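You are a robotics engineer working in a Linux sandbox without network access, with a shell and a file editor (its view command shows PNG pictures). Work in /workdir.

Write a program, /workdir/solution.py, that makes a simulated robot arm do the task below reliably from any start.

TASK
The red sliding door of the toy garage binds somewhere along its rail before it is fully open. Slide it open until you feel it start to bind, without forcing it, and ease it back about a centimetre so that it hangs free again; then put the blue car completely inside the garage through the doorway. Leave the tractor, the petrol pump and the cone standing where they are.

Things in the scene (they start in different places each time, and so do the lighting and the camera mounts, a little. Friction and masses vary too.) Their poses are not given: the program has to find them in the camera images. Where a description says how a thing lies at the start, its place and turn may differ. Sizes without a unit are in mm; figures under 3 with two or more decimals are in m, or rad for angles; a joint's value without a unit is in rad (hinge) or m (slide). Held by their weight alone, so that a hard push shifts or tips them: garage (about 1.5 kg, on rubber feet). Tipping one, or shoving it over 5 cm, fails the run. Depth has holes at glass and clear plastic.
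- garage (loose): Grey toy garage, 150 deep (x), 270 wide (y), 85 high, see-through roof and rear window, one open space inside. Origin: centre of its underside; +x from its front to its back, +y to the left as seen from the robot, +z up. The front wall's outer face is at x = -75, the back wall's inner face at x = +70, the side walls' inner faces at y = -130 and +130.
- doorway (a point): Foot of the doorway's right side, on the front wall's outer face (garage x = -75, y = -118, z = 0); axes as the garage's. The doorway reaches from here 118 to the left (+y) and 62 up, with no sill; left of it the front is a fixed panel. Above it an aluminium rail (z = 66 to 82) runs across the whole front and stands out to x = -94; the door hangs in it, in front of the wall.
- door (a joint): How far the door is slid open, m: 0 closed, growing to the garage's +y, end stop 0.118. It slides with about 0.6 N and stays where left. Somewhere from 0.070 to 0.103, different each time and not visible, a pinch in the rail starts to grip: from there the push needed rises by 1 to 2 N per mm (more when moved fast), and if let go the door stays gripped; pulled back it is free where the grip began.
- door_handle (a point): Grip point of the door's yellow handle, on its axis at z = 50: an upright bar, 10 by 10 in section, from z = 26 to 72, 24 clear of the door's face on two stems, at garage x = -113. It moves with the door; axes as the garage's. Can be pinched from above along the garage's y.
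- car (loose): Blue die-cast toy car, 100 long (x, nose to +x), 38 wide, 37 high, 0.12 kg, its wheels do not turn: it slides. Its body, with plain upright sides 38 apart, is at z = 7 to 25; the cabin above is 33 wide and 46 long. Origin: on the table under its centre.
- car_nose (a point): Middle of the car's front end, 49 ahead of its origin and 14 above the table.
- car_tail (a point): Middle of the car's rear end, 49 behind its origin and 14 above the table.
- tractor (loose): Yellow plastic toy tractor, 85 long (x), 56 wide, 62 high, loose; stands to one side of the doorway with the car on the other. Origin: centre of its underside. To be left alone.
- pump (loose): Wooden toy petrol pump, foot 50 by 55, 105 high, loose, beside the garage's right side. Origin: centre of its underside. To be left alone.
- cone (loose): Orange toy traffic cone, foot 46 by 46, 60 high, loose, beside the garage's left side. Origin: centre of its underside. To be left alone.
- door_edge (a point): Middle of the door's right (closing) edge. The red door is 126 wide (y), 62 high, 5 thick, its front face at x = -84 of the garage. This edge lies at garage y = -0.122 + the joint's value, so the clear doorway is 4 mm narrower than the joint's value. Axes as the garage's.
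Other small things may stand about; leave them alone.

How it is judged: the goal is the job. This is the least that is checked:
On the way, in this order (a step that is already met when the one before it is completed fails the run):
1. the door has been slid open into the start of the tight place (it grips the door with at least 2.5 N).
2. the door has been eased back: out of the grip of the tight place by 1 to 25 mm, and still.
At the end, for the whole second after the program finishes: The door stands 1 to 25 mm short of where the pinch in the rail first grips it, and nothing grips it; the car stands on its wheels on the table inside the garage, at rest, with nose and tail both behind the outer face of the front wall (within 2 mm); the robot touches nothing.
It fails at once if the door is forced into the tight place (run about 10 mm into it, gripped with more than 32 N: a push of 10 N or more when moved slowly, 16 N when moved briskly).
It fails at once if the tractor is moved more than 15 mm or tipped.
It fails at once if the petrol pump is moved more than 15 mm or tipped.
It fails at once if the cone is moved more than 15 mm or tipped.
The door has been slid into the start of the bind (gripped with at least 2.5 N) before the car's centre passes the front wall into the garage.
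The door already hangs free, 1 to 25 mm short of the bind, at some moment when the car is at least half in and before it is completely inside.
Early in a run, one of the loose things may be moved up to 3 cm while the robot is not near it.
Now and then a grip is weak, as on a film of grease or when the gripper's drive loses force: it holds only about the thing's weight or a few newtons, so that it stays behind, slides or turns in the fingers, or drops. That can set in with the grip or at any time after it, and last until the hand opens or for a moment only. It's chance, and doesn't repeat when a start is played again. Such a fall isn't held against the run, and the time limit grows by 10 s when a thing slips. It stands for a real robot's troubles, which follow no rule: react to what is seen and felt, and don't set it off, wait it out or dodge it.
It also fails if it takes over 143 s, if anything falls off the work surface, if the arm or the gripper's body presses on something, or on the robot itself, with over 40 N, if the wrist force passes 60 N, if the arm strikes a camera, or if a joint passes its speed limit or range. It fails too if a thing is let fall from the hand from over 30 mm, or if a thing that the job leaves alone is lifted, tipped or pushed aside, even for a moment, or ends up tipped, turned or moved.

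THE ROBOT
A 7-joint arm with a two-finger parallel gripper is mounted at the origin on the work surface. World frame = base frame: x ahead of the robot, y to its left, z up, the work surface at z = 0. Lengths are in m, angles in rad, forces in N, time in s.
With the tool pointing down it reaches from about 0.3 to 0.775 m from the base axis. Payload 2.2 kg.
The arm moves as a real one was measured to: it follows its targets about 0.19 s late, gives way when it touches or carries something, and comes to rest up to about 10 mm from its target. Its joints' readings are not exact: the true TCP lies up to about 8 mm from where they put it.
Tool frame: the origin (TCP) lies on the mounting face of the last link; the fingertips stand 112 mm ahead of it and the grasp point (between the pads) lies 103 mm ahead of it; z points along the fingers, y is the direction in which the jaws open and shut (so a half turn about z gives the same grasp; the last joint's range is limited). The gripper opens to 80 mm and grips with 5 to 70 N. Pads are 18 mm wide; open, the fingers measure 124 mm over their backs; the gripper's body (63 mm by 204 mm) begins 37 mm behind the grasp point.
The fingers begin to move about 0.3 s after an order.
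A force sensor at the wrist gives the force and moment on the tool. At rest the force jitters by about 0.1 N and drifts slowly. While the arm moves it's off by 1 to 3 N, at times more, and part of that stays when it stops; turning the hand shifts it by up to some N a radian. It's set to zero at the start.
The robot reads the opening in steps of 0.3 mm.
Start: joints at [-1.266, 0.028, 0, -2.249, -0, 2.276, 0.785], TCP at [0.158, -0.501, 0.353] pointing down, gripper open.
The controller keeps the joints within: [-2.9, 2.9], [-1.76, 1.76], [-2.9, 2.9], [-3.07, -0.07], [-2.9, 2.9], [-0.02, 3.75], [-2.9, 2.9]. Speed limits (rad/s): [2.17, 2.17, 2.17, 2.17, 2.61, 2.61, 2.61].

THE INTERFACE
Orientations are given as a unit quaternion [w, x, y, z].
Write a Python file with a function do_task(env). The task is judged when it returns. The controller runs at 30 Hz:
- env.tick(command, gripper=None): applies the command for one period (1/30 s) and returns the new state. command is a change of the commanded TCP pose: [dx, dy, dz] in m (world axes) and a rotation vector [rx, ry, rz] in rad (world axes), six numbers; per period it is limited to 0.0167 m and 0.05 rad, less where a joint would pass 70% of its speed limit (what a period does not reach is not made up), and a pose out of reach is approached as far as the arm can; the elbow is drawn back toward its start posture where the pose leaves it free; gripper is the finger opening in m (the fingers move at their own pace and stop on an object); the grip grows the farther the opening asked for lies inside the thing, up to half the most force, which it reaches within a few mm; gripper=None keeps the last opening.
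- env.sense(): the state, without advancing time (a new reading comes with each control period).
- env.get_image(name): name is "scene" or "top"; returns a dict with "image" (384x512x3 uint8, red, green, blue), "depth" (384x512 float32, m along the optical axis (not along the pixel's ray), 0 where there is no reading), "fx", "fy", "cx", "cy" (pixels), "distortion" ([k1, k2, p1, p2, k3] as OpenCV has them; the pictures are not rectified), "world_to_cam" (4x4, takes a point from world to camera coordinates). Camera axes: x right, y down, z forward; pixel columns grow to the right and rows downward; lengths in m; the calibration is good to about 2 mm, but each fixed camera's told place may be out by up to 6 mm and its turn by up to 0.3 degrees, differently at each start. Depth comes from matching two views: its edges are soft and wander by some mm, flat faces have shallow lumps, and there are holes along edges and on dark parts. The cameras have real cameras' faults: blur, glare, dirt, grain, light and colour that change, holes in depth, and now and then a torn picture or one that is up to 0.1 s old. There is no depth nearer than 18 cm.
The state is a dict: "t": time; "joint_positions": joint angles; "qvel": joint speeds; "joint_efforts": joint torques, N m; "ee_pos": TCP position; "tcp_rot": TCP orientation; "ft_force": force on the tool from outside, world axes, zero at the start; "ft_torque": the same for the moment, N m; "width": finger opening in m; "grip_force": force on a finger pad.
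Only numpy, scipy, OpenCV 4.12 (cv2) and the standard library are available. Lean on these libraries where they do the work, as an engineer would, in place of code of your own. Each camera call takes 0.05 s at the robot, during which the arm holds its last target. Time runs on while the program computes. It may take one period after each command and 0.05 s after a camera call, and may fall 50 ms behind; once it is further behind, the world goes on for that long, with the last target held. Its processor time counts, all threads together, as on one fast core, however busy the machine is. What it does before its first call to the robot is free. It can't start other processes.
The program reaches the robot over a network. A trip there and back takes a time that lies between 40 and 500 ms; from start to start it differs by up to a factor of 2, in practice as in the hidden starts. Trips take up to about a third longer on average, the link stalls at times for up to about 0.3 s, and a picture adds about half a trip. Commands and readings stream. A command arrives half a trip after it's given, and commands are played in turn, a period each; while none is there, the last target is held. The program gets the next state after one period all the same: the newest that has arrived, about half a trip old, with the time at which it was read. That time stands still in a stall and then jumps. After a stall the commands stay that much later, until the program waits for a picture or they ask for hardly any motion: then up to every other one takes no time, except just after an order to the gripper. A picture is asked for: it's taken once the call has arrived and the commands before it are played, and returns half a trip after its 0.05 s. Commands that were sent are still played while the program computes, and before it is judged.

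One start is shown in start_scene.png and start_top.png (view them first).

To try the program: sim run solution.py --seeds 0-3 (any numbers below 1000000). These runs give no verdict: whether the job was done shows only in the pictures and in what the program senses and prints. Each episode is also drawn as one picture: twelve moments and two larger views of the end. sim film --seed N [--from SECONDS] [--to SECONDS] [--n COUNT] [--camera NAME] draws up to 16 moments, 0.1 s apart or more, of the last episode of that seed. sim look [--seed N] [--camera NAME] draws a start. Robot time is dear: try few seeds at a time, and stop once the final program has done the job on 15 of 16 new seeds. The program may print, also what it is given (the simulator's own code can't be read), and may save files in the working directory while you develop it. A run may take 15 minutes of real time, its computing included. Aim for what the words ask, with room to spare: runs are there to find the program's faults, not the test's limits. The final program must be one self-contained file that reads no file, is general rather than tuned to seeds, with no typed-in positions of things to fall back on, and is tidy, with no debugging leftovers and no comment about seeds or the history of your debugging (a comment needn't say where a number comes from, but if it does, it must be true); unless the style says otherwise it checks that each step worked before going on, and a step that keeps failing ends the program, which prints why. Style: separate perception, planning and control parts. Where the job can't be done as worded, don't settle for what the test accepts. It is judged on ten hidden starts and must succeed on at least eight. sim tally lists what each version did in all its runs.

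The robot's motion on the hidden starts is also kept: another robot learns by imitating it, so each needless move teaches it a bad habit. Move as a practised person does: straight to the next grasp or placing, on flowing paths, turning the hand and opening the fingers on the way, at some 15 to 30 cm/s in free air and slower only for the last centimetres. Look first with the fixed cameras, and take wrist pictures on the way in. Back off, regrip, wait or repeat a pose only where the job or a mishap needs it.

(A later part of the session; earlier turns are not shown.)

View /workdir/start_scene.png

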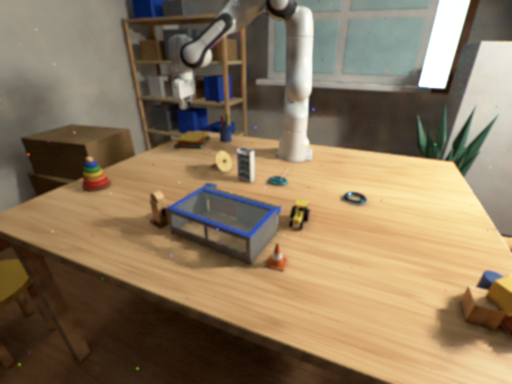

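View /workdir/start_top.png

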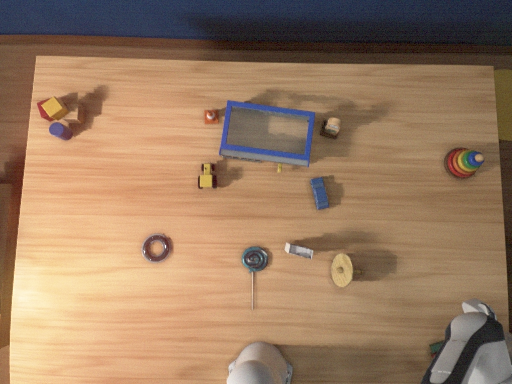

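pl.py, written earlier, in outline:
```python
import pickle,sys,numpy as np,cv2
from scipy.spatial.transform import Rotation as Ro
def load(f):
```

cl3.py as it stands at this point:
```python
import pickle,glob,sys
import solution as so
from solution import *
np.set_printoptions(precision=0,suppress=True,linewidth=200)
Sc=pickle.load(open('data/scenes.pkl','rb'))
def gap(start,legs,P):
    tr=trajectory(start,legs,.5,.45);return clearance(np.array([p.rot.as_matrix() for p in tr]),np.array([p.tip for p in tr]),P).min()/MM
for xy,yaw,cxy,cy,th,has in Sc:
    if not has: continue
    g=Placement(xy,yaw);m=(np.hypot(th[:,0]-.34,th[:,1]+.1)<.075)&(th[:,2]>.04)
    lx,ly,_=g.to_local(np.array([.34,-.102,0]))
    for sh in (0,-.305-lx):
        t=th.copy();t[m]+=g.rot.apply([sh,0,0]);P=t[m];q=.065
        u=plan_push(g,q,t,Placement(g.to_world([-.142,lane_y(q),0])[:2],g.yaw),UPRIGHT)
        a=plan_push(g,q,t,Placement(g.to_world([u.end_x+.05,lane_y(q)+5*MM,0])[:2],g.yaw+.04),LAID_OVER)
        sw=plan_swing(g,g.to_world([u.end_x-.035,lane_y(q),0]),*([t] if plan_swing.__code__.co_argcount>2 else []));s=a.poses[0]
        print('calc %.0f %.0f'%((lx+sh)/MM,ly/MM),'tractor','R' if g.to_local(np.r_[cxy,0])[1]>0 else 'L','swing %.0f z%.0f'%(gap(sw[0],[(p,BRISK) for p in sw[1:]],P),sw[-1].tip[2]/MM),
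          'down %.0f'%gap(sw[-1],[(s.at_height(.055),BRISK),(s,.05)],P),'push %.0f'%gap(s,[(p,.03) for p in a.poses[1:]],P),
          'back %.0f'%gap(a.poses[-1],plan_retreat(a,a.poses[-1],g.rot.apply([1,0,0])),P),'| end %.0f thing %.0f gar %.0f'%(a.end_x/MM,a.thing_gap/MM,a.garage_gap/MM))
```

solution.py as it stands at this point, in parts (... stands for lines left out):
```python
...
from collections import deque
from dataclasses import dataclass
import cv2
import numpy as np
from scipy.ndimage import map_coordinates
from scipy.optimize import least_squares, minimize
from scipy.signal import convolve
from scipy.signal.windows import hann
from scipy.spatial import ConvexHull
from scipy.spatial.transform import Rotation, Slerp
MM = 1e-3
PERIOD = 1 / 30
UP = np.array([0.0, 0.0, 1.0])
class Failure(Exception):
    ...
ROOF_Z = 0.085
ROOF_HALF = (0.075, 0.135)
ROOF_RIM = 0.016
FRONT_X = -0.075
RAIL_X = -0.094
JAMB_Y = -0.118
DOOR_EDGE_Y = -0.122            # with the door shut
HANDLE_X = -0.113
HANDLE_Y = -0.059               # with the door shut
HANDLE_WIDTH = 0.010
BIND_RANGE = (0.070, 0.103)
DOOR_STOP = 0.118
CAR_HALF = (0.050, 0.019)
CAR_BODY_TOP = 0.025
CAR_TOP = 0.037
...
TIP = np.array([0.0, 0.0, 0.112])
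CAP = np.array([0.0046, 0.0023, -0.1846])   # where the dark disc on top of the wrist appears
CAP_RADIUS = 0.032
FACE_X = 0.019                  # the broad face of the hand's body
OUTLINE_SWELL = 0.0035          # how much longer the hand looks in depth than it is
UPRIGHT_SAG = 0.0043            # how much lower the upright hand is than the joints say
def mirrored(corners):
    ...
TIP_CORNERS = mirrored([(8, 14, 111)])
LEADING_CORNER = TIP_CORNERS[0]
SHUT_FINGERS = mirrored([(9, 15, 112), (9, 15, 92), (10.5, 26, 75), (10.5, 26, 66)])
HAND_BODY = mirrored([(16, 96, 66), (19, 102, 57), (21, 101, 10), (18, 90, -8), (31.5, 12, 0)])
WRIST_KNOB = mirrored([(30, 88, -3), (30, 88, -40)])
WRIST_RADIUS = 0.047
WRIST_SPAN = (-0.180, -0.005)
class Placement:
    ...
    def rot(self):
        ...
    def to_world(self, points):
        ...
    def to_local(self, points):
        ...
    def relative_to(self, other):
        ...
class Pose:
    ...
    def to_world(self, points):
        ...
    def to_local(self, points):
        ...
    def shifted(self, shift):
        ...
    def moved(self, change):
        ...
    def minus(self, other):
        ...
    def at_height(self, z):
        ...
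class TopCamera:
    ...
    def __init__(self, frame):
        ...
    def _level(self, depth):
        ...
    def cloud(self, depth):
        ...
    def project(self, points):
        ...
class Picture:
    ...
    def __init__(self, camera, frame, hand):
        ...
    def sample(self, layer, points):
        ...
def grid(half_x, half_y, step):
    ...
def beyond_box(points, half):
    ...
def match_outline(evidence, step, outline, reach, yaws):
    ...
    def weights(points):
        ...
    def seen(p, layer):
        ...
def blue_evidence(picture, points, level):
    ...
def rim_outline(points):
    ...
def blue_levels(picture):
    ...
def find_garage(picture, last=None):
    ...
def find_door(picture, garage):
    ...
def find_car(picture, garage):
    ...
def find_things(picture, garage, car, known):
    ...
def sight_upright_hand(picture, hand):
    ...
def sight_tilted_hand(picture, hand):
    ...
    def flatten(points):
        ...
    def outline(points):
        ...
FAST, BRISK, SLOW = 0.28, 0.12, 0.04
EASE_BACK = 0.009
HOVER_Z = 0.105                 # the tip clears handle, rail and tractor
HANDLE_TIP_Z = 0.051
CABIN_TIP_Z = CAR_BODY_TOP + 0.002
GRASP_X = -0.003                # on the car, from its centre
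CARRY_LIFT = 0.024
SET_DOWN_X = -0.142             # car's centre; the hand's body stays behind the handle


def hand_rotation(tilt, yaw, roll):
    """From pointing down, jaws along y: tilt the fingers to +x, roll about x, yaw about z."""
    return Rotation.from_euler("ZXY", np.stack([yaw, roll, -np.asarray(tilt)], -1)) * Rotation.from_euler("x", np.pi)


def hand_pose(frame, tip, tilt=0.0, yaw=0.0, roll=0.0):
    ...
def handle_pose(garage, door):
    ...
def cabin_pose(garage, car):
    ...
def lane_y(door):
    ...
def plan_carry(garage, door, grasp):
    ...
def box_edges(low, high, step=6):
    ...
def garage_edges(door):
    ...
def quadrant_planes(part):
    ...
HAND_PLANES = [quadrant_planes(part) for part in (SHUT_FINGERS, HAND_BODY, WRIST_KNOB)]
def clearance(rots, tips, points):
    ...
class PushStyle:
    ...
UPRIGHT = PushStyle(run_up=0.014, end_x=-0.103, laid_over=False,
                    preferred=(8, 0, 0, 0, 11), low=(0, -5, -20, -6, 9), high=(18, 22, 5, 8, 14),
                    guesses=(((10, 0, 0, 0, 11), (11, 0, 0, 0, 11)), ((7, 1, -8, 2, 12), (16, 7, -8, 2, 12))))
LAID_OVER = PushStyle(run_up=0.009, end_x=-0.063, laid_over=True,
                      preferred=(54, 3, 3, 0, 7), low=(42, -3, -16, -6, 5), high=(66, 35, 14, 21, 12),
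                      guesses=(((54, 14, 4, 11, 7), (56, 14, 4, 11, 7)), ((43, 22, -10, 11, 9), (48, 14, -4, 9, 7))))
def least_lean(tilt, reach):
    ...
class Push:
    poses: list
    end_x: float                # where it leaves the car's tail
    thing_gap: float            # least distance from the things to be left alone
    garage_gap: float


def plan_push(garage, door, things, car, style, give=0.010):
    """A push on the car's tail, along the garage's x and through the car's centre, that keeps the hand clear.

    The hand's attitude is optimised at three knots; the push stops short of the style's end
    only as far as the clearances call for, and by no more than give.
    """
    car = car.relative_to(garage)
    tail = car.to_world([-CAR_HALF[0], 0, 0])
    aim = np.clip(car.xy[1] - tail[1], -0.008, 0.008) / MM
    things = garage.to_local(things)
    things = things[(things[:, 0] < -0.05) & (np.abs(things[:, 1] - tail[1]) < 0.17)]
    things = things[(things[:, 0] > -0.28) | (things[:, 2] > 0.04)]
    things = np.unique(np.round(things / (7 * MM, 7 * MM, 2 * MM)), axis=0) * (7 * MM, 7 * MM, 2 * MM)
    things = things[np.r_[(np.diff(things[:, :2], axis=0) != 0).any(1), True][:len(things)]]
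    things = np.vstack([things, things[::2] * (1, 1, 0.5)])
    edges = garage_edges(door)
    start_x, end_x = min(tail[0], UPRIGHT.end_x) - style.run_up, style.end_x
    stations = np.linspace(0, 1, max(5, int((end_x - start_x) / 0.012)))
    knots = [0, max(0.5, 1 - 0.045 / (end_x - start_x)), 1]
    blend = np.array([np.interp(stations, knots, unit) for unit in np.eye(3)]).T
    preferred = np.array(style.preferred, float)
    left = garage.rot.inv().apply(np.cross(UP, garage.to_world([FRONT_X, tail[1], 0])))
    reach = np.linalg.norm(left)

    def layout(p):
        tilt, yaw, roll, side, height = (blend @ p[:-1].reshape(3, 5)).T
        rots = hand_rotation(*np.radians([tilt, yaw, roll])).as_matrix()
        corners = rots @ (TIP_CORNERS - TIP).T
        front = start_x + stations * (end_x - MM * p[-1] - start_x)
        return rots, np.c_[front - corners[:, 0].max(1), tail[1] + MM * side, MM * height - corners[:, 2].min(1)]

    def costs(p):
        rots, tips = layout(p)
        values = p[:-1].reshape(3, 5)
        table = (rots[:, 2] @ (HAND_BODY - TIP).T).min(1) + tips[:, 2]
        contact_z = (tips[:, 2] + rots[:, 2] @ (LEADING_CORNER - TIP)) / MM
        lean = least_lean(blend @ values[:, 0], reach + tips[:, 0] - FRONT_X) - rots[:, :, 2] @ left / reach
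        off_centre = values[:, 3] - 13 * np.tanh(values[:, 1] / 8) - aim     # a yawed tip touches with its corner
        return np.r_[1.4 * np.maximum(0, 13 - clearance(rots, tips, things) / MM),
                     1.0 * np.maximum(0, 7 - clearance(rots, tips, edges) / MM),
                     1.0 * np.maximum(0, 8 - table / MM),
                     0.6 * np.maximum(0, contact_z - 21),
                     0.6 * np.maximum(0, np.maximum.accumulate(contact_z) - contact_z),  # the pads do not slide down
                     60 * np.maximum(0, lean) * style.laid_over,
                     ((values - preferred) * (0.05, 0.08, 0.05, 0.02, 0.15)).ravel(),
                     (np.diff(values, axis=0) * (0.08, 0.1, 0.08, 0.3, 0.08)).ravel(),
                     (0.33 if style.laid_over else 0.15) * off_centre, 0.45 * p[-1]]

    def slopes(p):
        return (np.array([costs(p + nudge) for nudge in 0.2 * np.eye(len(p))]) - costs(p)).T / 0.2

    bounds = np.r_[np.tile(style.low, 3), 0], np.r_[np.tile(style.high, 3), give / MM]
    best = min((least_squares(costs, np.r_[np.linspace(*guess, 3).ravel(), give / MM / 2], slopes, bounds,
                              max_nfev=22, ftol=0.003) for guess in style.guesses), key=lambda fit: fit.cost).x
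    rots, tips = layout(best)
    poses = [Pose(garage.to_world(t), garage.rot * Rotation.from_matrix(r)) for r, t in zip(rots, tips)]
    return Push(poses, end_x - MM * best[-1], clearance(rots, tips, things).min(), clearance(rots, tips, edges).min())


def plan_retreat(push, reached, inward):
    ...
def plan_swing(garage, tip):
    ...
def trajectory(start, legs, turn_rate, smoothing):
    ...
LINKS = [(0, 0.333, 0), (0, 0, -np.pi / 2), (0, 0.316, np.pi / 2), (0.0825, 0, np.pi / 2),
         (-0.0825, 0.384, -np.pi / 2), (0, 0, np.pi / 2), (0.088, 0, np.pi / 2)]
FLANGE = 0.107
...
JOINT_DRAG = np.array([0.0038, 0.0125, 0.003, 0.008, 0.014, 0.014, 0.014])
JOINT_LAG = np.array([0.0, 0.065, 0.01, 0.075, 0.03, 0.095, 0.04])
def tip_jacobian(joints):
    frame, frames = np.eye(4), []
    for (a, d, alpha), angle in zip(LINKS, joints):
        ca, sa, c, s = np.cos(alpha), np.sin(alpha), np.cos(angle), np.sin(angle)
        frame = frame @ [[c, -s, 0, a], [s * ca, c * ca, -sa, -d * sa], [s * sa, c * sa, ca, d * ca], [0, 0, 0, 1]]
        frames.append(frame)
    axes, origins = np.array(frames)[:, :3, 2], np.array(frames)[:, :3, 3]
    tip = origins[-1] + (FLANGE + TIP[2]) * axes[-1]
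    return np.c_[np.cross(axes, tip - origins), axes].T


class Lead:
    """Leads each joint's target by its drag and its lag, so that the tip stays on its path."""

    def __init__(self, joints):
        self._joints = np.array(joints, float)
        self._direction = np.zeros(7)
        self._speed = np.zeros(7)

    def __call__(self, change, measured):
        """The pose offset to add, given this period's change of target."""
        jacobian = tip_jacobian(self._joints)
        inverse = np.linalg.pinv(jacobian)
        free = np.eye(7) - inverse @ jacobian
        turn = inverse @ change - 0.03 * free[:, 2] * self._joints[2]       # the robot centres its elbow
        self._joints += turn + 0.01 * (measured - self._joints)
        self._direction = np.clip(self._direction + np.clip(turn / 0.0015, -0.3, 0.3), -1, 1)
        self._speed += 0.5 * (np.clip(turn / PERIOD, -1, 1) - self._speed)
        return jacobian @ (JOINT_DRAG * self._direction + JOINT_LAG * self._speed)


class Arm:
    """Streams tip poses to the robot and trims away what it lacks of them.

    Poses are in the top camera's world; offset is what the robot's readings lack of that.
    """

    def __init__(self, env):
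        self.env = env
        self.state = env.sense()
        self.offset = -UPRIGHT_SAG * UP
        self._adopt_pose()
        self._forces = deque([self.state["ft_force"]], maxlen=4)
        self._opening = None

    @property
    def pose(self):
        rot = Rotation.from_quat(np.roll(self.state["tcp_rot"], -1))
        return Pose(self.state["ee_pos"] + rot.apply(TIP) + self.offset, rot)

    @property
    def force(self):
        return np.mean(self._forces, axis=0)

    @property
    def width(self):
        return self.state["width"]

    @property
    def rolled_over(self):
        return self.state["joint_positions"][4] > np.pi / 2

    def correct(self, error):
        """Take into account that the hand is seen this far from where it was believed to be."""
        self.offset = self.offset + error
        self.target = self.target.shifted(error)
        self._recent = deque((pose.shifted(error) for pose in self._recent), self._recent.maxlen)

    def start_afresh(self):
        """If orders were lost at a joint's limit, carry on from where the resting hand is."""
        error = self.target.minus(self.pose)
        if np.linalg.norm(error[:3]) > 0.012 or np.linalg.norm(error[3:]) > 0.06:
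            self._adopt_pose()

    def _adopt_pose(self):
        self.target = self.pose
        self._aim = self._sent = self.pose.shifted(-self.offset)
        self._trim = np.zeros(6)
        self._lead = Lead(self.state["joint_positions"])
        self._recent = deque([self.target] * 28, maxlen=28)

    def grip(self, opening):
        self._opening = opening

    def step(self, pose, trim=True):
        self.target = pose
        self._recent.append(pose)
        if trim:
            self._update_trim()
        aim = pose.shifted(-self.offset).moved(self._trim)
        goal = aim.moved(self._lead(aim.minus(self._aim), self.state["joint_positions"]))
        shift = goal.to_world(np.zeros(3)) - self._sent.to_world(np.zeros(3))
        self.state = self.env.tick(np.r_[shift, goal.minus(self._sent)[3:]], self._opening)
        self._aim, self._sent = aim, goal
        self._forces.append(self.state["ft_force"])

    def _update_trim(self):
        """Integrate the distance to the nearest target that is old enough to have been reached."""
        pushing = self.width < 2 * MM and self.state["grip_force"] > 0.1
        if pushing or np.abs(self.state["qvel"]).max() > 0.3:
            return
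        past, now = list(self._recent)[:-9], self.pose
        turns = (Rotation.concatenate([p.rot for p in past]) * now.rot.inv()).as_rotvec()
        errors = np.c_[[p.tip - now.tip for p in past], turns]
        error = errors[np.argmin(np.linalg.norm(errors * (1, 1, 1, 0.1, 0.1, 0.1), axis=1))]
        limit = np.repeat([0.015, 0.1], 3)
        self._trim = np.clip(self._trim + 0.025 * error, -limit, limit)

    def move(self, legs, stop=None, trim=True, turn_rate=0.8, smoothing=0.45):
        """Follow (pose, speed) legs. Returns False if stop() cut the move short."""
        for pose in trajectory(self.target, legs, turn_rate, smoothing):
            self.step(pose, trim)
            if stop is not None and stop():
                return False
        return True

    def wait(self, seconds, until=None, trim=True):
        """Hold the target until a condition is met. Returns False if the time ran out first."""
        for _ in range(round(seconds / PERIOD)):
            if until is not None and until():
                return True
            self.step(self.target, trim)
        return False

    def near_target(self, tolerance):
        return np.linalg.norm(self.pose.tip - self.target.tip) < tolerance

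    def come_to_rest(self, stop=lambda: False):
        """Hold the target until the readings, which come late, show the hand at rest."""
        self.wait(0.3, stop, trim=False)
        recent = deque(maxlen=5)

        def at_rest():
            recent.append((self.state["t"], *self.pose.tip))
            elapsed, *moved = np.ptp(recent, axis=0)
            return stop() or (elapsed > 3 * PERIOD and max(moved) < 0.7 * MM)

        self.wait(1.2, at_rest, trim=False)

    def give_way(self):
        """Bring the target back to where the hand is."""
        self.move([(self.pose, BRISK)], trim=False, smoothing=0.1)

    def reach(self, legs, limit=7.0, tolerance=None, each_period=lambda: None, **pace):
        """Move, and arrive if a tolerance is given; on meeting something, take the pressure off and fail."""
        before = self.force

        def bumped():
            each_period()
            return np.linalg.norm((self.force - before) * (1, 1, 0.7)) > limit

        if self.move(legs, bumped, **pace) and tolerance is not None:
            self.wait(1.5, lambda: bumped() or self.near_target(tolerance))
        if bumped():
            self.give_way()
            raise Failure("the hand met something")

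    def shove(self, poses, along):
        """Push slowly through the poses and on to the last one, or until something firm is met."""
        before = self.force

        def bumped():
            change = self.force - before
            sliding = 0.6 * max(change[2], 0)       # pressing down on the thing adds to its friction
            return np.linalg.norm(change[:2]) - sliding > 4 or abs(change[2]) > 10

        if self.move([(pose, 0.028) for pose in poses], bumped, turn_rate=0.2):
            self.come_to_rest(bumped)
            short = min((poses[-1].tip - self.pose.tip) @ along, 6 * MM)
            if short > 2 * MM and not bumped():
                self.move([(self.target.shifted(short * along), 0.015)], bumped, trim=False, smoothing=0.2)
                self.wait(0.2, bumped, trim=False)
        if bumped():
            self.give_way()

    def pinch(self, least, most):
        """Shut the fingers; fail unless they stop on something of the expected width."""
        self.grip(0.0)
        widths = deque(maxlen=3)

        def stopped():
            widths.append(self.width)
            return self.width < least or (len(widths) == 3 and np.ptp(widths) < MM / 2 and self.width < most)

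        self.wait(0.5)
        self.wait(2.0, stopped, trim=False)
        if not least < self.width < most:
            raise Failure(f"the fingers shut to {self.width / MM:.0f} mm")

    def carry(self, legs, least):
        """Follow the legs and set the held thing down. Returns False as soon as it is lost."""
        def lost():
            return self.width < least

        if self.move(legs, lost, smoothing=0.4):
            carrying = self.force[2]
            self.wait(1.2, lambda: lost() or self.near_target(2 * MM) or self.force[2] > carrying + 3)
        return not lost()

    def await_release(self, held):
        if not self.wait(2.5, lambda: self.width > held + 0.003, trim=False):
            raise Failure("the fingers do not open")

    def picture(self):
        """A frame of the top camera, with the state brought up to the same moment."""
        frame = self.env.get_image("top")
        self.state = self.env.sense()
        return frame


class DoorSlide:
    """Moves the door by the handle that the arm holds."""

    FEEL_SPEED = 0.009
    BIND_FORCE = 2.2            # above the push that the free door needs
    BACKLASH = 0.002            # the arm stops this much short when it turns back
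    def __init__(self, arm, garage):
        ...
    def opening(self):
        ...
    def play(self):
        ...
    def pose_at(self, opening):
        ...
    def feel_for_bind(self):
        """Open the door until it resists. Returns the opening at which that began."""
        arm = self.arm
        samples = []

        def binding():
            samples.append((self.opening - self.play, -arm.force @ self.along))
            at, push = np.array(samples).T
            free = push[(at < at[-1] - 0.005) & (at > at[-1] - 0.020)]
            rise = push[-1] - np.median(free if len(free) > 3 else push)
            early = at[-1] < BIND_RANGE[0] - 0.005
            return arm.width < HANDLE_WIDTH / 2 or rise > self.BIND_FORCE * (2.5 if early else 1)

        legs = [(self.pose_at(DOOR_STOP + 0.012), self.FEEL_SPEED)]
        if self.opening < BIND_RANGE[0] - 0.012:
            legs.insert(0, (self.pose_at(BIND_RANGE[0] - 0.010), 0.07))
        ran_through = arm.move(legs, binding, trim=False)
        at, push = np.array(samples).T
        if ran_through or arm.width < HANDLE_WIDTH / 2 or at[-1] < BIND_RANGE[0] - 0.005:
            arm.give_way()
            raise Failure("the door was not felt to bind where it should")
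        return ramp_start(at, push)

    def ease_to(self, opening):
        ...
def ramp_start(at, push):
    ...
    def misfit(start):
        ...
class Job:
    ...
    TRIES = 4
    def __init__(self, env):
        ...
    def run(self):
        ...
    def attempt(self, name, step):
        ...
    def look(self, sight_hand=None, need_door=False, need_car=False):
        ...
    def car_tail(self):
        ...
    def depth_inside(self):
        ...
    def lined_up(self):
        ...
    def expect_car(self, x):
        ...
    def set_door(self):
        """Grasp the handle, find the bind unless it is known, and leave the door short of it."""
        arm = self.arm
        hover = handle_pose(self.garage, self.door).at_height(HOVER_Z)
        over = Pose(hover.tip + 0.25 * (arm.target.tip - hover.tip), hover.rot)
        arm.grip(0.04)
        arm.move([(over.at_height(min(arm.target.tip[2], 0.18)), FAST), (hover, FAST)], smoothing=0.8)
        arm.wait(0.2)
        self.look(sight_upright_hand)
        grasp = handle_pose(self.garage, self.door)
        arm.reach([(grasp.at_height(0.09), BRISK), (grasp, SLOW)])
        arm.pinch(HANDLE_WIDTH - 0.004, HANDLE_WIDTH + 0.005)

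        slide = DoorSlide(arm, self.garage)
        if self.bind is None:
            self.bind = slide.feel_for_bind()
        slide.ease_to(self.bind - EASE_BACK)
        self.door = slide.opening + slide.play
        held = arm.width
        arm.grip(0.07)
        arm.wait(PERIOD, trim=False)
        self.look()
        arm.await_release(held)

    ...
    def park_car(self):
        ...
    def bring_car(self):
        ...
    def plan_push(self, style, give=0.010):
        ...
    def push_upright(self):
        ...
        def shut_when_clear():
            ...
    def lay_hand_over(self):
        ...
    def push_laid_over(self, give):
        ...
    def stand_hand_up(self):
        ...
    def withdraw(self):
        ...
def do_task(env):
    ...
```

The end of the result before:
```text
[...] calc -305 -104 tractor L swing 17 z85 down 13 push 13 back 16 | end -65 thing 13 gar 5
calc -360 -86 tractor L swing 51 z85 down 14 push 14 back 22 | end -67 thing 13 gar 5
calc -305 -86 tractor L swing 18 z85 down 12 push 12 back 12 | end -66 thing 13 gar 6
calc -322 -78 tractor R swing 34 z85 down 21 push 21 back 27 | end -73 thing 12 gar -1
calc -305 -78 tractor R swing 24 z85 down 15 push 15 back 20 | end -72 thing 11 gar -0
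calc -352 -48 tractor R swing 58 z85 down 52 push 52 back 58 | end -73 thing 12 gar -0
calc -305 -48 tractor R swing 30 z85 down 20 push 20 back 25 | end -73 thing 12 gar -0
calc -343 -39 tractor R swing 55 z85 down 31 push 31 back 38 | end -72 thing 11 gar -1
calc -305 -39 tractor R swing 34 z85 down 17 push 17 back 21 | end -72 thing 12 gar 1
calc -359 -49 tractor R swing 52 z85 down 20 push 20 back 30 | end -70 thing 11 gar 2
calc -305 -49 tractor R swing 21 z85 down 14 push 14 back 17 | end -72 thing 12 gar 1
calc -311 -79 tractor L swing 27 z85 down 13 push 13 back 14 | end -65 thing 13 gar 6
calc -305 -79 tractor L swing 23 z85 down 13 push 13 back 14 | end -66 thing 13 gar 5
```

```bash
cd /workdir && cat > cl4.py <<'E'
import pickle,sys
from solution import *
np.set_printoptions(precision=0,suppress=True,linewidth=200)
def frames(q):
    frame,F=np.eye(4),[]
    for (a,d,al),an in zip(LINKS,q):
        ca,sa,c,s=np.cos(al),np.sin(al),np.cos(an),np.sin(an)
        frame=frame@[[c,-s,0,a],[s*ca,c*ca,-sa,-d*sa],[s*sa,c*sa,ca,d*ca],[0,0,0,1]];F.append(frame)
    return F
for f in sys.argv[1:]:
    L=pickle.load(open(f,'rb'));S=L['steps'];out=[];er=[]
    for s in S[::3]:
        F=frames(s['joint_positions'])
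        out.append([(F[4]@[0,y,0,1])[2]-r*np.sqrt(1-F[4][2,1]**2) for y,r in((.125,.04),(0,.05),(-.05,.045))]+[(F[6]@[0,0,-.075,1])[2]-.045*np.sqrt(1-F[6][2,2]**2)])
        if s['joint_positions'][4]>2 and s['tip'][2]<.03: er.append(Pose(s['tip'],Rotation.from_quat(s['rot'])).to_world(np.array([0,0,-.13]))[2]-Pose(s['target'],Rotation.from_quat(s['trot'])).to_world(np.array([0,0,-.13]))[2])
    print(f[-13:],np.min(out,0)/MM,'wrist z err',np.array([min(er),max(er)])/MM if er else '')
E
python3 cl4.py $(ls data/r_2157*.pkl data/r_2158*.pkl data/r_216*.pkl)
```

```text
215756889.pkl [184. 164. 154. 156.] wrist z err [-59.  13.]
215769080.pkl [152. 168. 160. 165.] wrist z err [-71.  15.]
215782105.pkl [148. 166. 149. 185.] wrist z err [-71.  12.]
215785609.pkl [178. 156. 156. 153.] wrist z err [-51.  11.]
215816788.pkl [147. 155. 153. 160.] wrist z err [-71.  20.]
215823455.pkl [154. 150. 152. 159.] wrist z err [-68.  25.]
216013561.pkl [179. 162. 156. 142.] wrist z err [-73.  14.]
216013622.pkl [187. 160. 157. 143.] wrist z err [-64.  14.]
216015874.pkl [178. 164. 158. 151.] wrist z err [-56.  12.]
216023873.pkl [158. 151. 157. 171.] wrist z err [-66.  11.]
216075034.pkl [145. 152. 159. 182.] wrist z err [-69.  11.]
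216076554.pkl [152. 148. 156. 176.] wrist z err [-54.  10.]
216076734.pkl [184. 156. 153. 150.] wrist z err [-67.  12.]
216086076.pkl [157. 169. 166. 185.] wrist z err [-71.  11.]
216329411.pkl [155. 151. 158. 176.] wrist z err [-60.  14.]
216404974.pkl [155. 167. 166. 194.] wrist z err [-73.  14.]
216490808.pkl [152. 155. 159. 174.] wrist z err [-79.  11.]
```

```bash
cd /workdir && cat > dr.py <<'E'
import pickle,sys
from solution import *
from pl import load
np.set_printoptions(precision=1,suppress=True,linewidth=220)
for f in sys.argv[1:]:
    L,D=load(f);cam=TopCamera(L['pics'][0][0]);G=[];Dr=[]
    for fr,s,off,n in L['pics'][:5]:
        rot=Rotation.from_quat(np.roll(s['tcp_rot'],-1));p=Picture(cam,fr,Pose(s['ee_pos']+rot.apply(TIP)+off,rot));g=find_garage(p)
        if g is not None: G.append((n,g));Dr.append(find_door(p,g))
    a=[x for x in G if x[0]<200][-1];b=[x for x in G if x[0]>200][0]
    sh=a[1].to_local(b[1].to_world([HANDLE_X,.02,0]))-[HANDLE_X,.02,0]
    y=D['tip'][a[0]:b[0],1];F=-D['F'][a[0]:b[0],1];k=y.argmax();base=np.median(F[(y>y[k]-22)&(y<y[k]-12)&(np.arange(len(y))<k)])
    print(f[-13:],'shift',sh[:2]/MM,'door/bind',np.array(L['door'])/MM,'cam',[d and round(d/MM) for d in Dr],'F at -14..0mm',np.interp(y[k]+np.arange(-14,1,1),np.maximum.accumulate(y[:k+1]),F[:k+1])-base,'pk %.1f'%(F[k-30:k+10].max()-base))
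E
python3 dr.py $(ls data/r_2157*.pkl data/r_2158*.pkl data/r_216*.pkl); python3 pl.py data/r_216329411.pkl 7 16 v.png
```

View /workdir/v.png

```text
215756889.pkl shift [0.2 2.7] door/bind [ 89.9 103.4] cam [15, None, None, 91, 90] F at -14..0mm [-0.2 -0.1 -0.3 -0.2 -0.1 -0.2 -0.5  0.3  0.7  1.7  2.3  2.7  3.1  3.   3. ] pk 3.5
215769080.pkl shift [-0.2  0.1] door/bind [ 87.7 100.7] cam [18, None, None, 89, 90] F at -14..0mm [ 0.1 -0.1  0.2  0.3  0.2  0.2  0.5  0.4  0.4  1.   1.4  2.1  3.   3.7  3.9] pk 4.4
215782105.pkl shift [0.  0.4] door/bind [ 93.6 104.1] cam [16, None, None, 93, 94] F at -14..0mm [ 0.2 -0.1  0.2 -0.1  0.1 -0.3 -0.1 -0.2  0.3  0.6  1.3  1.8  2.6  3.2  2.9] pk 3.8
215785609.pkl shift [-0.1  0.1] door/bind [60.5 71.7] cam [8, None, None, 60, 60] F at -14..0mm [-0.2 -0.1  0.   0.1 -0.3 -0.1 -0.  -0.1  0.   0.3  0.9  1.6  2.   2.6  3. ] pk 3.4
215816788.pkl shift [1.1 3.8] door/bind [73.6 88.6] cam [11, None, None, 74, 73] F at -14..0mm [0.1 0.1 0.  0.3 0.3 0.5 0.7 1.4 2.1 2.6 3.3 2.3 2.4 2.2 1.6] pk 3.3
215823455.pkl shift [-0.2 -0.3] door/bind [65.9 75.2] cam [-1, None, None, 68, 66] F at -14..0mm [ 0.  -0.   0.1 -0.2 -0.1 -0.1 -0.2 -0.1  0.4  0.5  1.1  1.5  2.5  2.9  3.5] pk 3.8
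216013561.pkl shift [0.2 0.4] door/bind [70.7 82.5] cam [1, None, None, 70, 71] F at -14..0mm [-0.1 -0.2 -0.3 -0.1 -0.3 -0.  -0.4 -0.2  0.2  0.8  1.5  2.1  2.5  3.2  3.4] pk 3.8
216013622.pkl shift [0.1 0.3] door/bind [77.9 87.7] cam [19, None, None, 76, 78] F at -14..0mm [-0.  -0.1  0.  -0.2  0.1  0.3  0.3  0.2  0.   0.3  0.9  1.5  2.3  3.   3.7] pk 3.7
216015874.pkl shift [ 0.1 -0.1] door/bind [87.9 98. ] cam [21, None, None, 87, 88] F at -14..0mm [ 0.1  0.   0.3  0.1 -0.   0.2  0.2 -0.4  0.1  0.5  0.9  1.5  2.1  3.1  3.1] pk 3.5
216023873.pkl shift [0.1 0.4] door/bind [59.1 72.3] cam [5, None, None, 59, 60] F at -14..0mm [ 0.1 -0.2 -0.3 -0.1  0.1 -0.3 -0.1  0.1  0.4  0.8  1.4  2.2  2.8  3.2  3.6] pk 4.0
216075034.pkl shift [-0.1  0.4] door/bind [ 89.2 102.4] cam [19, None, None, 91, 89] F at -14..0mm [ 0.3  0.1 -0.1  0.2 -0.1 -0.1 -0.1 -0.3 -0.5  0.1  0.7  1.3  2.1  2.8  3.3] pk 3.5
216076554.pkl shift [0.2 0.3] door/bind [63.4 71.6] cam [18, None, None, 62, 62] F at -14..0mm [ 0.1  0.1  0.2 -0.   0.   0.   0.1  0.2  0.6  0.7  1.3  2.   2.6  3.4  3.9] pk 4.3
216076734.pkl shift [0.3 1.8] door/bind [65.2 83.1] cam [14, None, None, 68, 65] F at -14..0mm [-0.   0.  -0.  -0.  -0.1  0.1 -0.1 -0.2  0.4  1.1  1.6  2.4  3.   3.2  3.2] pk 3.6
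216086076.pkl shift [-0.2 -0.2] door/bind [ 88.3 100.2] cam [20, None, None, 89, 89] F at -14..0mm [-0.1 -0.1 -0.2 -0.3 -0.4  0.1 -0.2 -0.1  0.4  0.5  1.1  1.9  2.3  2.8  3.4] pk 3.5
216329411.pkl shift [-0.5  6. ] door/bind [65.3 83. ] cam [23, None, None, 65, 65] F at -14..0mm [-0.2 -0.1 -0.3  0.2  0.6  1.   1.5  2.   2.1  2.1  2.3  2.1  2.1  2.4  2. ] pk 2.5
216404974.pkl shift [-0.2  0.1] door/bind [ 90.5 100.2] cam [20, None, None, 92, 89] F at -14..0mm [-0.1 -0.1 -0.1 -0.2 -0.3  0.1 -0.1 -0.1  0.4  0.5  1.1  1.9  2.5  2.7  2.9] pk 3.5
216490808.pkl shift [0.8 3.5] door/bind [78.9 89.1] cam [11, None, None, 71, 71] F at -14..0mm [ 0.1 -0.  -0.1  0.2  0.2  0.4  0.4  1.2  1.6  2.1  2.6  3.   2.2  2.2  1.4] pk 3.2
```

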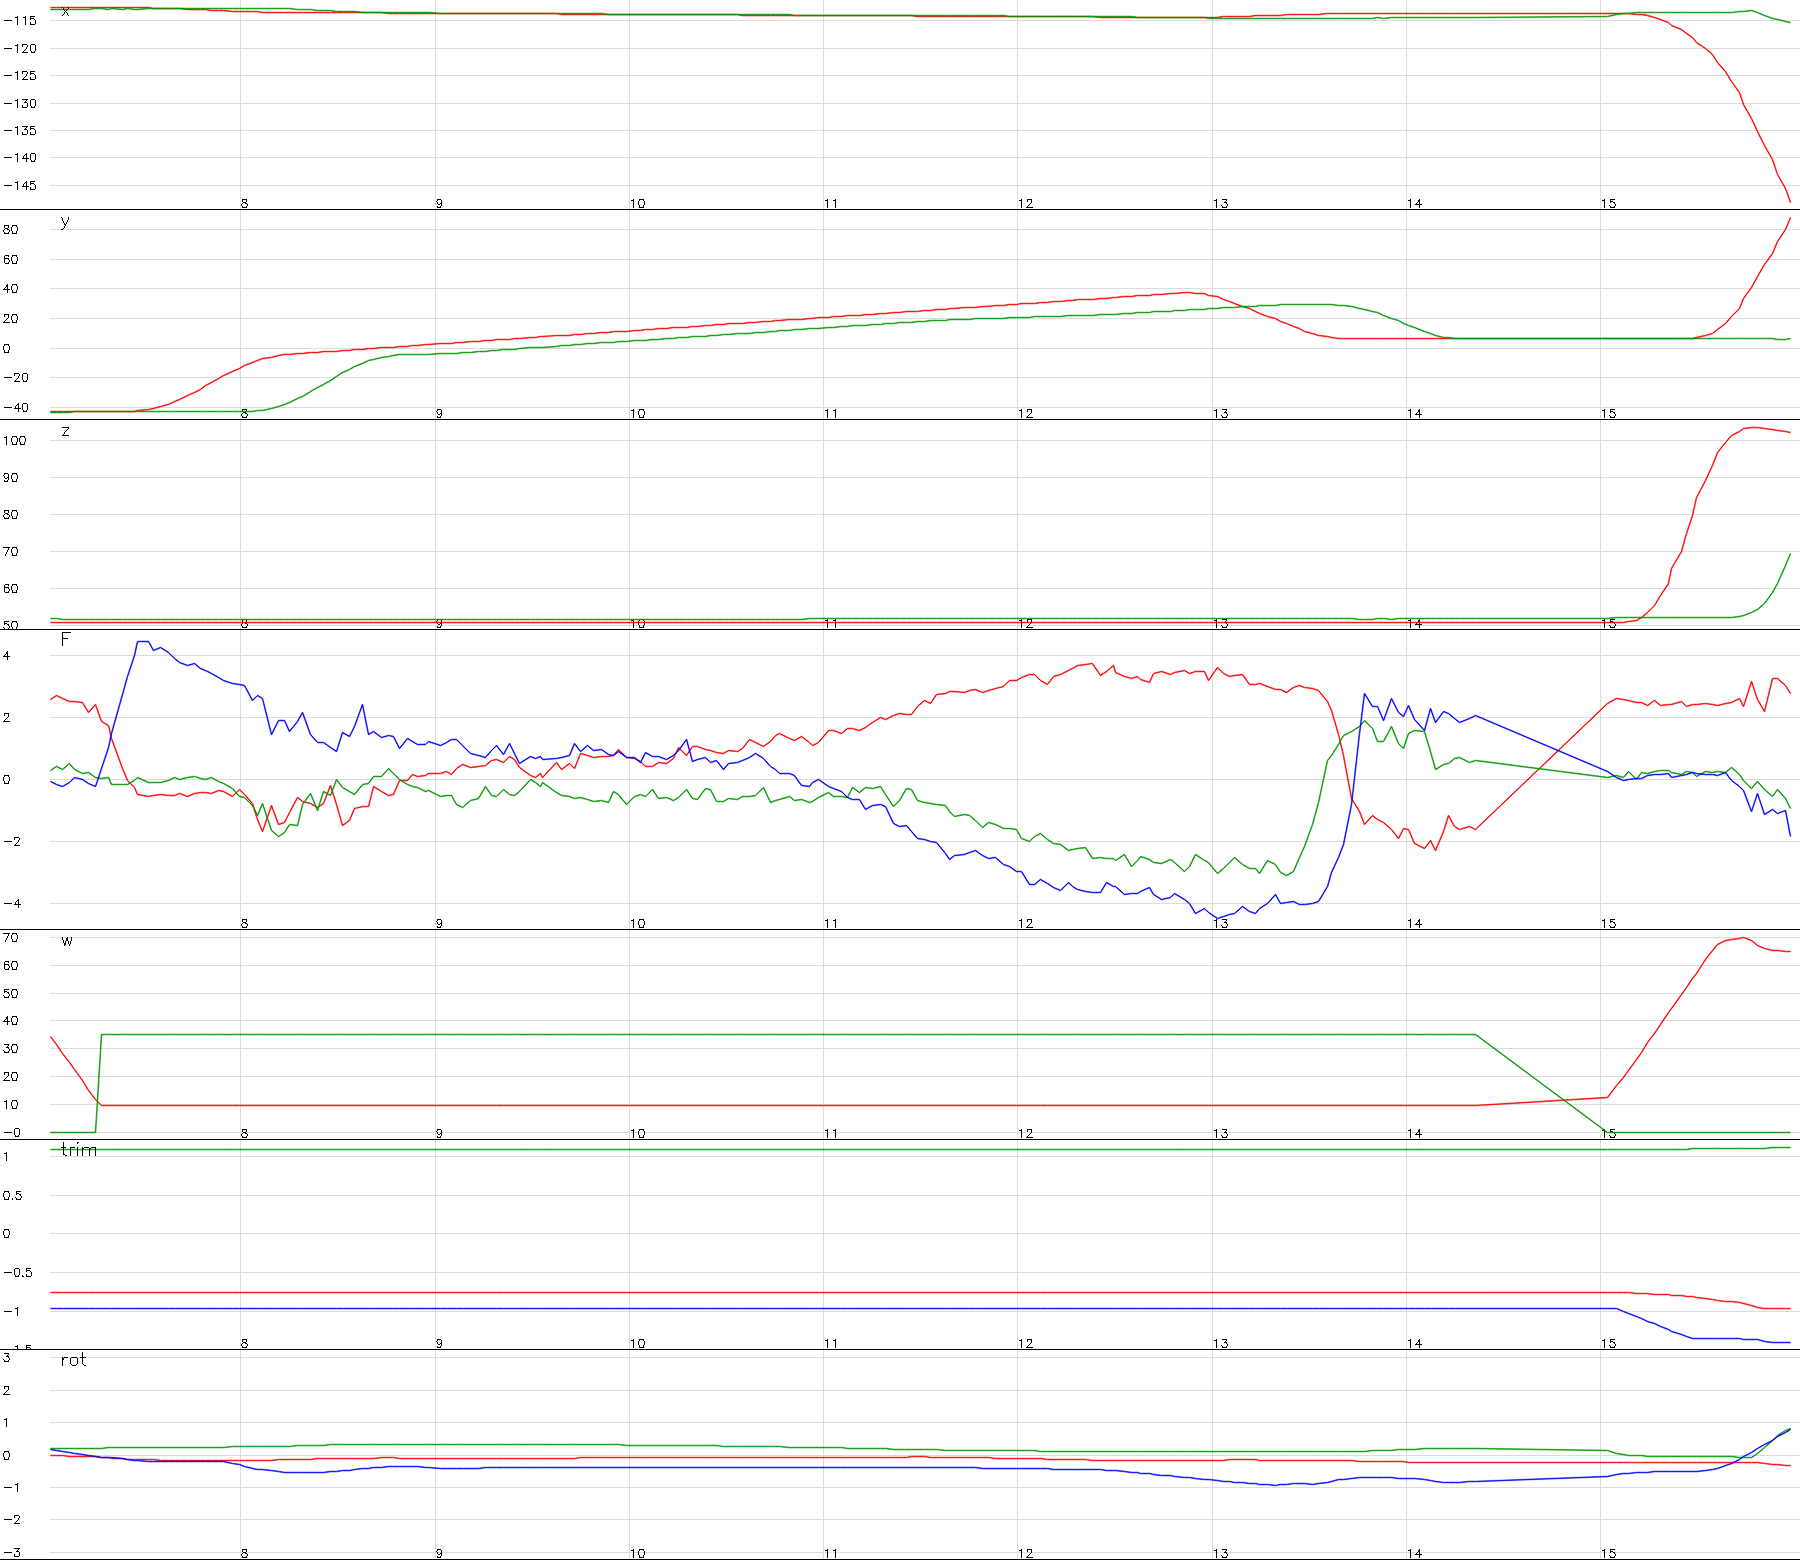

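```bash
cd /workdir && cat > dr2.py <<'E'
import pickle,sys
from solution import *
from pl import load
np.set_printoptions(precision=1,suppress=True,linewidth=220)
for f in sys.argv[1:]:
    L,D=load(f);i0=np.argmax(D['gf']>10);i1=i0+np.argmax(D['gf'][i0:]<1)
    y=D['tip'][i0:i1,1]+59;Fa=np.array([D['F'][i-3:i+1].mean(0) for i in range(i0,i1)]);k=y.argmax();P=-Fa[:,1];rise=[]
    for i in range(k+1):
        at=y[:i+1];fr=P[:i+1][(at<at[-1]-5)&(at>at[-1]-20)];rise.append(P[i]-np.median(fr if len(fr)>3 else P[:i+1]))
    rise=np.array(rise);j=np.argmax((rise>2.2)&(y[:k+1]>63));m=(y[:k+1]>63)&(y[:k+1]<y[j]-6);j2=np.argmax((rise>1.4)&(y[:k+1]>63))
    z0=D['F'][i0-8:i0-3].mean(0)
    print(f[-13:],'free rise max %.2f'%(rise[m].max() if m.any() else 0),'early %.1f'%rise[y[:k+1]<63].max(),'y@1.4 %.1f y@2.2 %.1f ymax %.1f'%(y[j2],y[j],y[k]),'dt %.2f'%((j-j2)/30),'Fz',Fa[np.linspace(5,k,7).astype(int),2]-z0[2],'Fx %.1f'%(Fa[j,0]-z0[0]))
E
python3 dr2.py $(ls data/r_215[3-8]*.pkl data/r_216*.pkl)
```

```text
215346651.pkl free rise max 0.21 early 1.4 y@1.4 103.0 y@2.2 104.1 ymax 106.1 dt 0.30 Fz [2.3 2.  2.1 1.9 2.2 2.6 2.8] Fx 0.9
215400125.pkl free rise max 0.26 early 1.1 y@1.4 83.3 y@2.2 85.6 ymax 89.0 dt 0.47 Fz [ 2.5  2.7  1.9  1.5 -0.9 -4.2 -3. ] Fx 1.3
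215544343.pkl free rise max 0.00 early 1.3 y@1.4 81.2 y@2.2 17.0 ymax 88.6 dt -4.87 Fz [ 4.   1.5  0.8  0.7 -1.1 -3.5 -4.1] Fx -0.3
215560151.pkl free rise max 0.33 early 1.1 y@1.4 86.5 y@2.2 87.9 ymax 90.3 dt 0.37 Fz [ 3.7 -1.9  1.9  1.9  2.1  2.5  2.2] Fx 0.8
215562864.pkl free rise max 0.41 early 1.3 y@1.4 102.8 y@2.2 104.2 ymax 106.9 dt 0.37 Fz [2.6 1.4 1.8 1.5 1.9 1.9 1.9] Fx 1.4
215567396.pkl free rise max 0.60 early 1.7 y@1.4 91.5 y@2.2 92.4 ymax 94.3 dt 0.27 Fz [1.4 0.7 0.6 0.5 0.6 0.5 0.1] Fx -3.6
215756889.pkl free rise max 0.43 early 1.4 y@1.4 102.5 y@2.2 103.9 ymax 107.6 dt 0.37 Fz [ 2.9  1.4  1.4  0.9 -0.4 -4.4 -3.3] Fx 0.3
215769080.pkl free rise max 0.30 early 0.9 y@1.4 103.3 y@2.2 104.5 ymax 107.2 dt 0.27 Fz [1.6 1.7 2.2 2.5 2.3 2.4 3.1] Fx 0.9
215782105.pkl free rise max 0.61 early 0.9 y@1.4 106.7 y@2.2 107.9 ymax 110.3 dt 0.30 Fz [3.3 2.  2.2 2.6 2.4 2.7 2.8] Fx 0.1
215785609.pkl free rise max 0.60 early 1.9 y@1.4 74.6 y@2.2 76.0 ymax 77.5 dt 0.37 Fz [2.4 1.  0.7 0.5 0.6 0.7 0.5] Fx -4.2
215816788.pkl free rise max 0.29 early 1.6 y@1.4 88.3 y@2.2 89.9 ymax 94.9 dt 0.40 Fz [ 2.9  0.7  0.7  0.9  0.9  0.7 -5. ] Fx -3.7
215823455.pkl free rise max 0.30 early 1.8 y@1.4 78.1 y@2.2 79.3 ymax 81.3 dt 0.30 Fz [2.  0.8 0.7 0.2 0.3 0.4 0.1] Fx -3.8
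216013561.pkl free rise max 0.39 early 1.3 y@1.4 85.0 y@2.2 86.5 ymax 89.0 dt 0.37 Fz [3.1 0.3 1.6 1.7 2.  1.9 2.1] Fx 0.5
216013622.pkl free rise max 0.53 early 1.3 y@1.4 90.0 y@2.2 91.1 ymax 93.0 dt 0.27 Fz [3.1 1.3 1.2 1.3 1.1 0.9 1.2] Fx -3.2
216015874.pkl free rise max 0.33 early 1.2 y@1.4 100.3 y@2.2 101.7 ymax 103.4 dt 0.37 Fz [3.8 1.3 2.1 1.8 1.9 2.3 2.1] Fx 1.3
216023873.pkl free rise max 0.34 early 1.6 y@1.4 74.8 y@2.2 75.9 ymax 78.6 dt 0.27 Fz [ 2.1  1.6  1.1  1.1  1.3  0.8 -0.4] Fx -1.7
216075034.pkl free rise max 0.46 early 1.7 y@1.4 104.6 y@2.2 105.7 ymax 107.3 dt 0.30 Fz [1.5 0.1 0.5 0.1 0.2 0.3 0.2] Fx -3.7
216076554.pkl free rise max 0.51 early 1.7 y@1.4 74.1 y@2.2 75.4 ymax 77.8 dt 0.37 Fz [2.2 1.1 0.6 0.5 0.2 0.2 0.4] Fx -3.9
216076734.pkl free rise max 0.32 early 1.4 y@1.4 83.7 y@2.2 84.3 ymax 87.6 dt 0.20 Fz [ 1.9  1.2  0.3  0.1 -1.3 -3.8 -4. ] Fx 1.0
216086076.pkl free rise max 0.40 early 1.0 y@1.4 102.2 y@2.2 103.3 ymax 105.6 dt 0.30 Fz [ 3.5 -1.   1.2  1.6  1.9  2.1  2.5] Fx 1.9
216329411.pkl free rise max 1.82 early 1.6 y@1.4 80.6 y@2.2 87.5 ymax 88.5 dt 1.03 Fz [ 3.   1.3  0.9  0.7 -1.4 -3.5 -3.9] Fx 0.6
216404974.pkl free rise max 0.53 early 0.9 y@1.4 102.4 y@2.2 103.4 ymax 105.8 dt 0.27 Fz [ 3.4 -0.9  1.2  1.7  1.8  2.1  2.3] Fx 1.9
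216490808.pkl free rise max 0.31 early 1.6 y@1.4 89.2 y@2.2 90.6 ymax 95.0 dt 0.33 Fz [ 3.1  0.7  0.8  0.6  0.9  0.6 -4.7] Fx -3.6
```

```bash
cd /workdir && python3 - <<'E'
from pl import load
import numpy as np
np.set_printoptions(precision=1,suppress=True,linewidth=220)
for f in ['r_214959205','r_214961083','r_214962154']:
    L,D=load(f'data/{f}.pkl');m=np.where((D['t']>8)&(D['t']<15))[0];k=m[D['F'][m,2].argmax()];s=slice(k-50,k+1,4)
    print(D['tg'][s,2],D['tip'][s,2],D['F'][s,2],sep='\n');print()
E
```

```text
[ 5.3  4.5  3.7  2.9  2.9  2.9  2.9  2.9  3.   4.4  8.9 15.  19. ]
[10.5  9.7  8.9  8.6  8.6  8.6  8.6  8.6  8.6  8.6  8.6  8.6  8.6]
[0.3 0.1 0.3 5.2 4.8 5.3 5.5 5.8 6.  6.2 6.3 6.5 6.7]

[ 2.9  2.1  1.3  0.5  0.3  0.3  0.3  0.3  0.3  1.1  4.9 11.1 16.9]
[6.5 6.5 6.5 6.4 6.4 6.4 6.4 6.4 6.4 6.4 6.4 6.4 6.4]
[2.4 2.8 3.2 3.5 3.8 4.  4.2 4.5 4.7 4.8 5.  5.3 5.3]

[ 3.5  2.7  1.9  1.5  1.5  1.5  1.5  1.5  1.9  4.8 10.7 16.5 19.5]
[9. 9. 9. 9. 9. 9. 9. 9. 9. 9. 9. 9. 9.]
[2.5 3.  3.  3.4 3.6 4.  4.1 4.6 4.7 5.  5.2 5.3 5.6]
```

```bash
cd /workdir && python3 - <<'E'
s=open('solution.py').read()
def r(a,b):
    global s
    assert s.count(a)==1,a
    s=s.replace(a,b)
r('''    BIND_FORCE = 2.2            # above the push that the free door needs
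''','''    BIND_FORCE = 1.6            # above the push that the free door needs
    JAM_FORCE = 5.0             # the same, short of where the bind can be
    PRESS = 0.004               # bearing down on the handle keeps the garage on its feet
''')
r("rise > self.BIND_FORCE * (2.5 if early else 1)","rise > (self.JAM_FORCE if early else self.BIND_FORCE)")
r('''        legs = [(self.pose_at(DOOR_STOP + 0.012), self.FEEL_SPEED)]
        if self.opening < BIND_RANGE[0] - 0.012:
            legs.insert(0, (self.pose_at(BIND_RANGE[0] - 0.010), 0.07))
        ran_through = arm.move(legs, binding, trim=False)
''','''        stages = (max(self.opening, BIND_RANGE[0] - 0.010), 0.07), (DOOR_STOP + 0.012, self.FEEL_SPEED)
        legs = [(self.pose_at(opening).shifted(-self.PRESS * UP), speed) for opening, speed in stages]
        ran_through = arm.move(legs, binding, trim=False)
''')
r('''        self.door = slide.opening + slide.play
        held = arm.width
        arm.grip(0.07)
        arm.wait(PERIOD, trim=False)
        self.look()
''','''        handle = self.garage.to_world([HANDLE_X, HANDLE_Y + slide.opening + slide.play, 0])
        held = arm.width
        arm.grip(0.07)
        arm.wait(PERIOD, trim=False)
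        self.look()
        self.door = self.garage.to_local(handle)[1] - HANDLE_Y      # the garage may have given way a little
''')
r('''    things = things[(things[:, 0] > -0.28) | (things[:, 2] > 0.04)]
    things = np.unique(np.round(things / (7 * MM, 7 * MM, 2 * MM)), axis=0) * (7 * MM, 7 * MM, 2 * MM)
    things = things[np.r_[(np.diff(things[:, :2], axis=0) != 0).any(1), True][:len(things)]]
    things = np.vstack([things, things[::2] * (1, 1, 0.5)])
''','')
r('''    things = garage.to_local(things)
    things = things[(things[:, 0] < -0.05) & (np.abs(things[:, 1] - tail[1]) < 0.17)]
''','''    things = obstacles(garage.to_local(things), tail[1])
''')
r('''def plan_push(garage, door, things, car''','''def obstacles(points, lane):
    """A thinned-out set of the points, in the garage's frame, that a hand pushing along the lane could meet."""
    points = points[(points[:, 0] < -0.05) & (np.abs(points[:, 1] - lane) < 0.17)]
    points = points[(points[:, 0] > UNDER_WRIST_X) | (points[:, 2] > 0.04)]
    points[points[:, 0] < UNDER_WRIST_X, 2] += 0.010        # the wrist strays from its path more than the tip
    cell = MM * np.array([7, 7, 2])
    cells = np.unique(np.round(points / cell), axis=0)
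    tops = cell * cells[np.r_[np.diff(cells[:, :2], axis=0).any(1), True][:len(cells)]]
    return np.vstack([tops, tops[::2] * (1, 1, 0.5)])


def plan_push(garage, door, things, car''')
r('''SET_DOWN_X = -0.142             # car's centre; the hand's body stays behind the handle
''','''SET_DOWN_X = -0.142             # car's centre; the hand's body stays behind the handle
UNDER_WRIST_X = -0.28           # behind this only the wrist passes, and only tall things are in its way
''')
open('solution.py','w').write(s)
E
python3 cl3.py
```

```text
calc -344 -165 tractor L swing 46 z85 down 21 push 21 back 21 | end -67 thing 13 gar 5
calc -305 -165 tractor L swing 21 z85 down 20 push 19 back 19 | end -68 thing 13 gar 5
calc -342 -31 tractor R swing 47 z85 down 23 push 23 back 29 | end -73 thing 12 gar 2
calc -305 -31 tractor R swing 26 z85 down 25 push 25 back 30 | end -69 thing 11 gar -1
calc -330 -209 tractor R swing 44 z85 down 44 push 52 back 55 | end -72 thing 12 gar 2
calc -305 -209 tractor R swing 32 z85 down 32 push 40 back 43 | end -72 thing 12 gar 2
calc -354 2 tractor R swing 66 z85 down 66 push 67 back 67 | end -71 thing 11 gar 0
calc -305 2 tractor R swing 46 z85 down 38 push 39 back 32 | end -71 thing 11 gar 0
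calc -352 -54 tractor R swing 46 z85 down 30 push 30 back 36 | end -73 thing 11 gar 1
calc -305 -54 tractor R swing 18 z85 down 18 push 20 back 20 | end -72 thing 11 gar -1
calc -329 -34 tractor R swing 43 z85 down 35 push 35 back 40 | end -71 thing 11 gar -2
calc -305 -34 tractor R swing 29 z85 down 18 push 18 back 23 | end -73 thing 11 gar -0
calc -327 -101 tractor L swing 36 z85 down 18 push 17 back 18 | end -66 thing 13 gar 5
calc -305 -101 tractor L swing 22 z85 down 19 push 19 back 20 | end -66 thing 13 gar 5
calc -368 -103 tractor L swing 59 z85 down 25 push 25 back 32 | end -68 thing 16 gar 5
calc -305 -103 tractor L swing 22 z85 down 19 push 19 back 19 | end -67 thing 13 gar 6
calc -314 -240 tractor R swing 46 z85 down 46 push 63 back 68 | end -72 thing 10 gar -3
calc -305 -240 tractor R swing 42 z85 down 42 push 60 back 65 | end -72 thing 10 gar -3
calc -318 -104 tractor L swing 25 z85 down 18 push 18 back 19 | end -66 thing 13 gar 6
calc -305 -104 tractor L swing 17 z85 down 17 push 18 back 19 | end -66 thing 13 gar 6
calc -360 -86 tractor L swing 51 z85 down 19 push 19 back 25 | end -66 thing 13 gar 5
calc -305 -86 tractor L swing 18 z85 down 16 push 16 back 17 | end -66 thing 13 gar 6
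calc -322 -78 tractor R swing 34 z85 down 21 push 21 back 27 | end -73 thing 12 gar -1
calc -305 -78 tractor R swing 24 z85 down 20 push 20 back 25 | end -72 thing 11 gar -0
calc -352 -48 tractor R swing 58 z85 down 52 push 52 back 58 | end -73 thing 12 gar -0
calc -305 -48 tractor R swing 30 z85 down 20 push 20 back 25 | end -73 thing 11 gar -0
calc -343 -39 tractor R swing 55 z85 down 31 push 31 back 38 | end -72 thing 11 gar -1
calc -305 -39 tractor R swing 33 z85 down 23 push 23 back 29 | end -69 thing 10 gar -2
calc -359 -49 tractor R swing 52 z85 down 33 push 33 back 42 | end -73 thing 12 gar 2
calc -305 -49 tractor R swing 21 z85 down 20 push 20 back 25 | end -71 thing 12 gar 1
calc -311 -79 tractor L swing 27 z85 down 17 push 17 back 19 | end -66 thing 13 gar 6
calc -305 -79 tractor L swing 24 z85 down 17 push 17 back 19 | end -67 thing 13 gar 6
```

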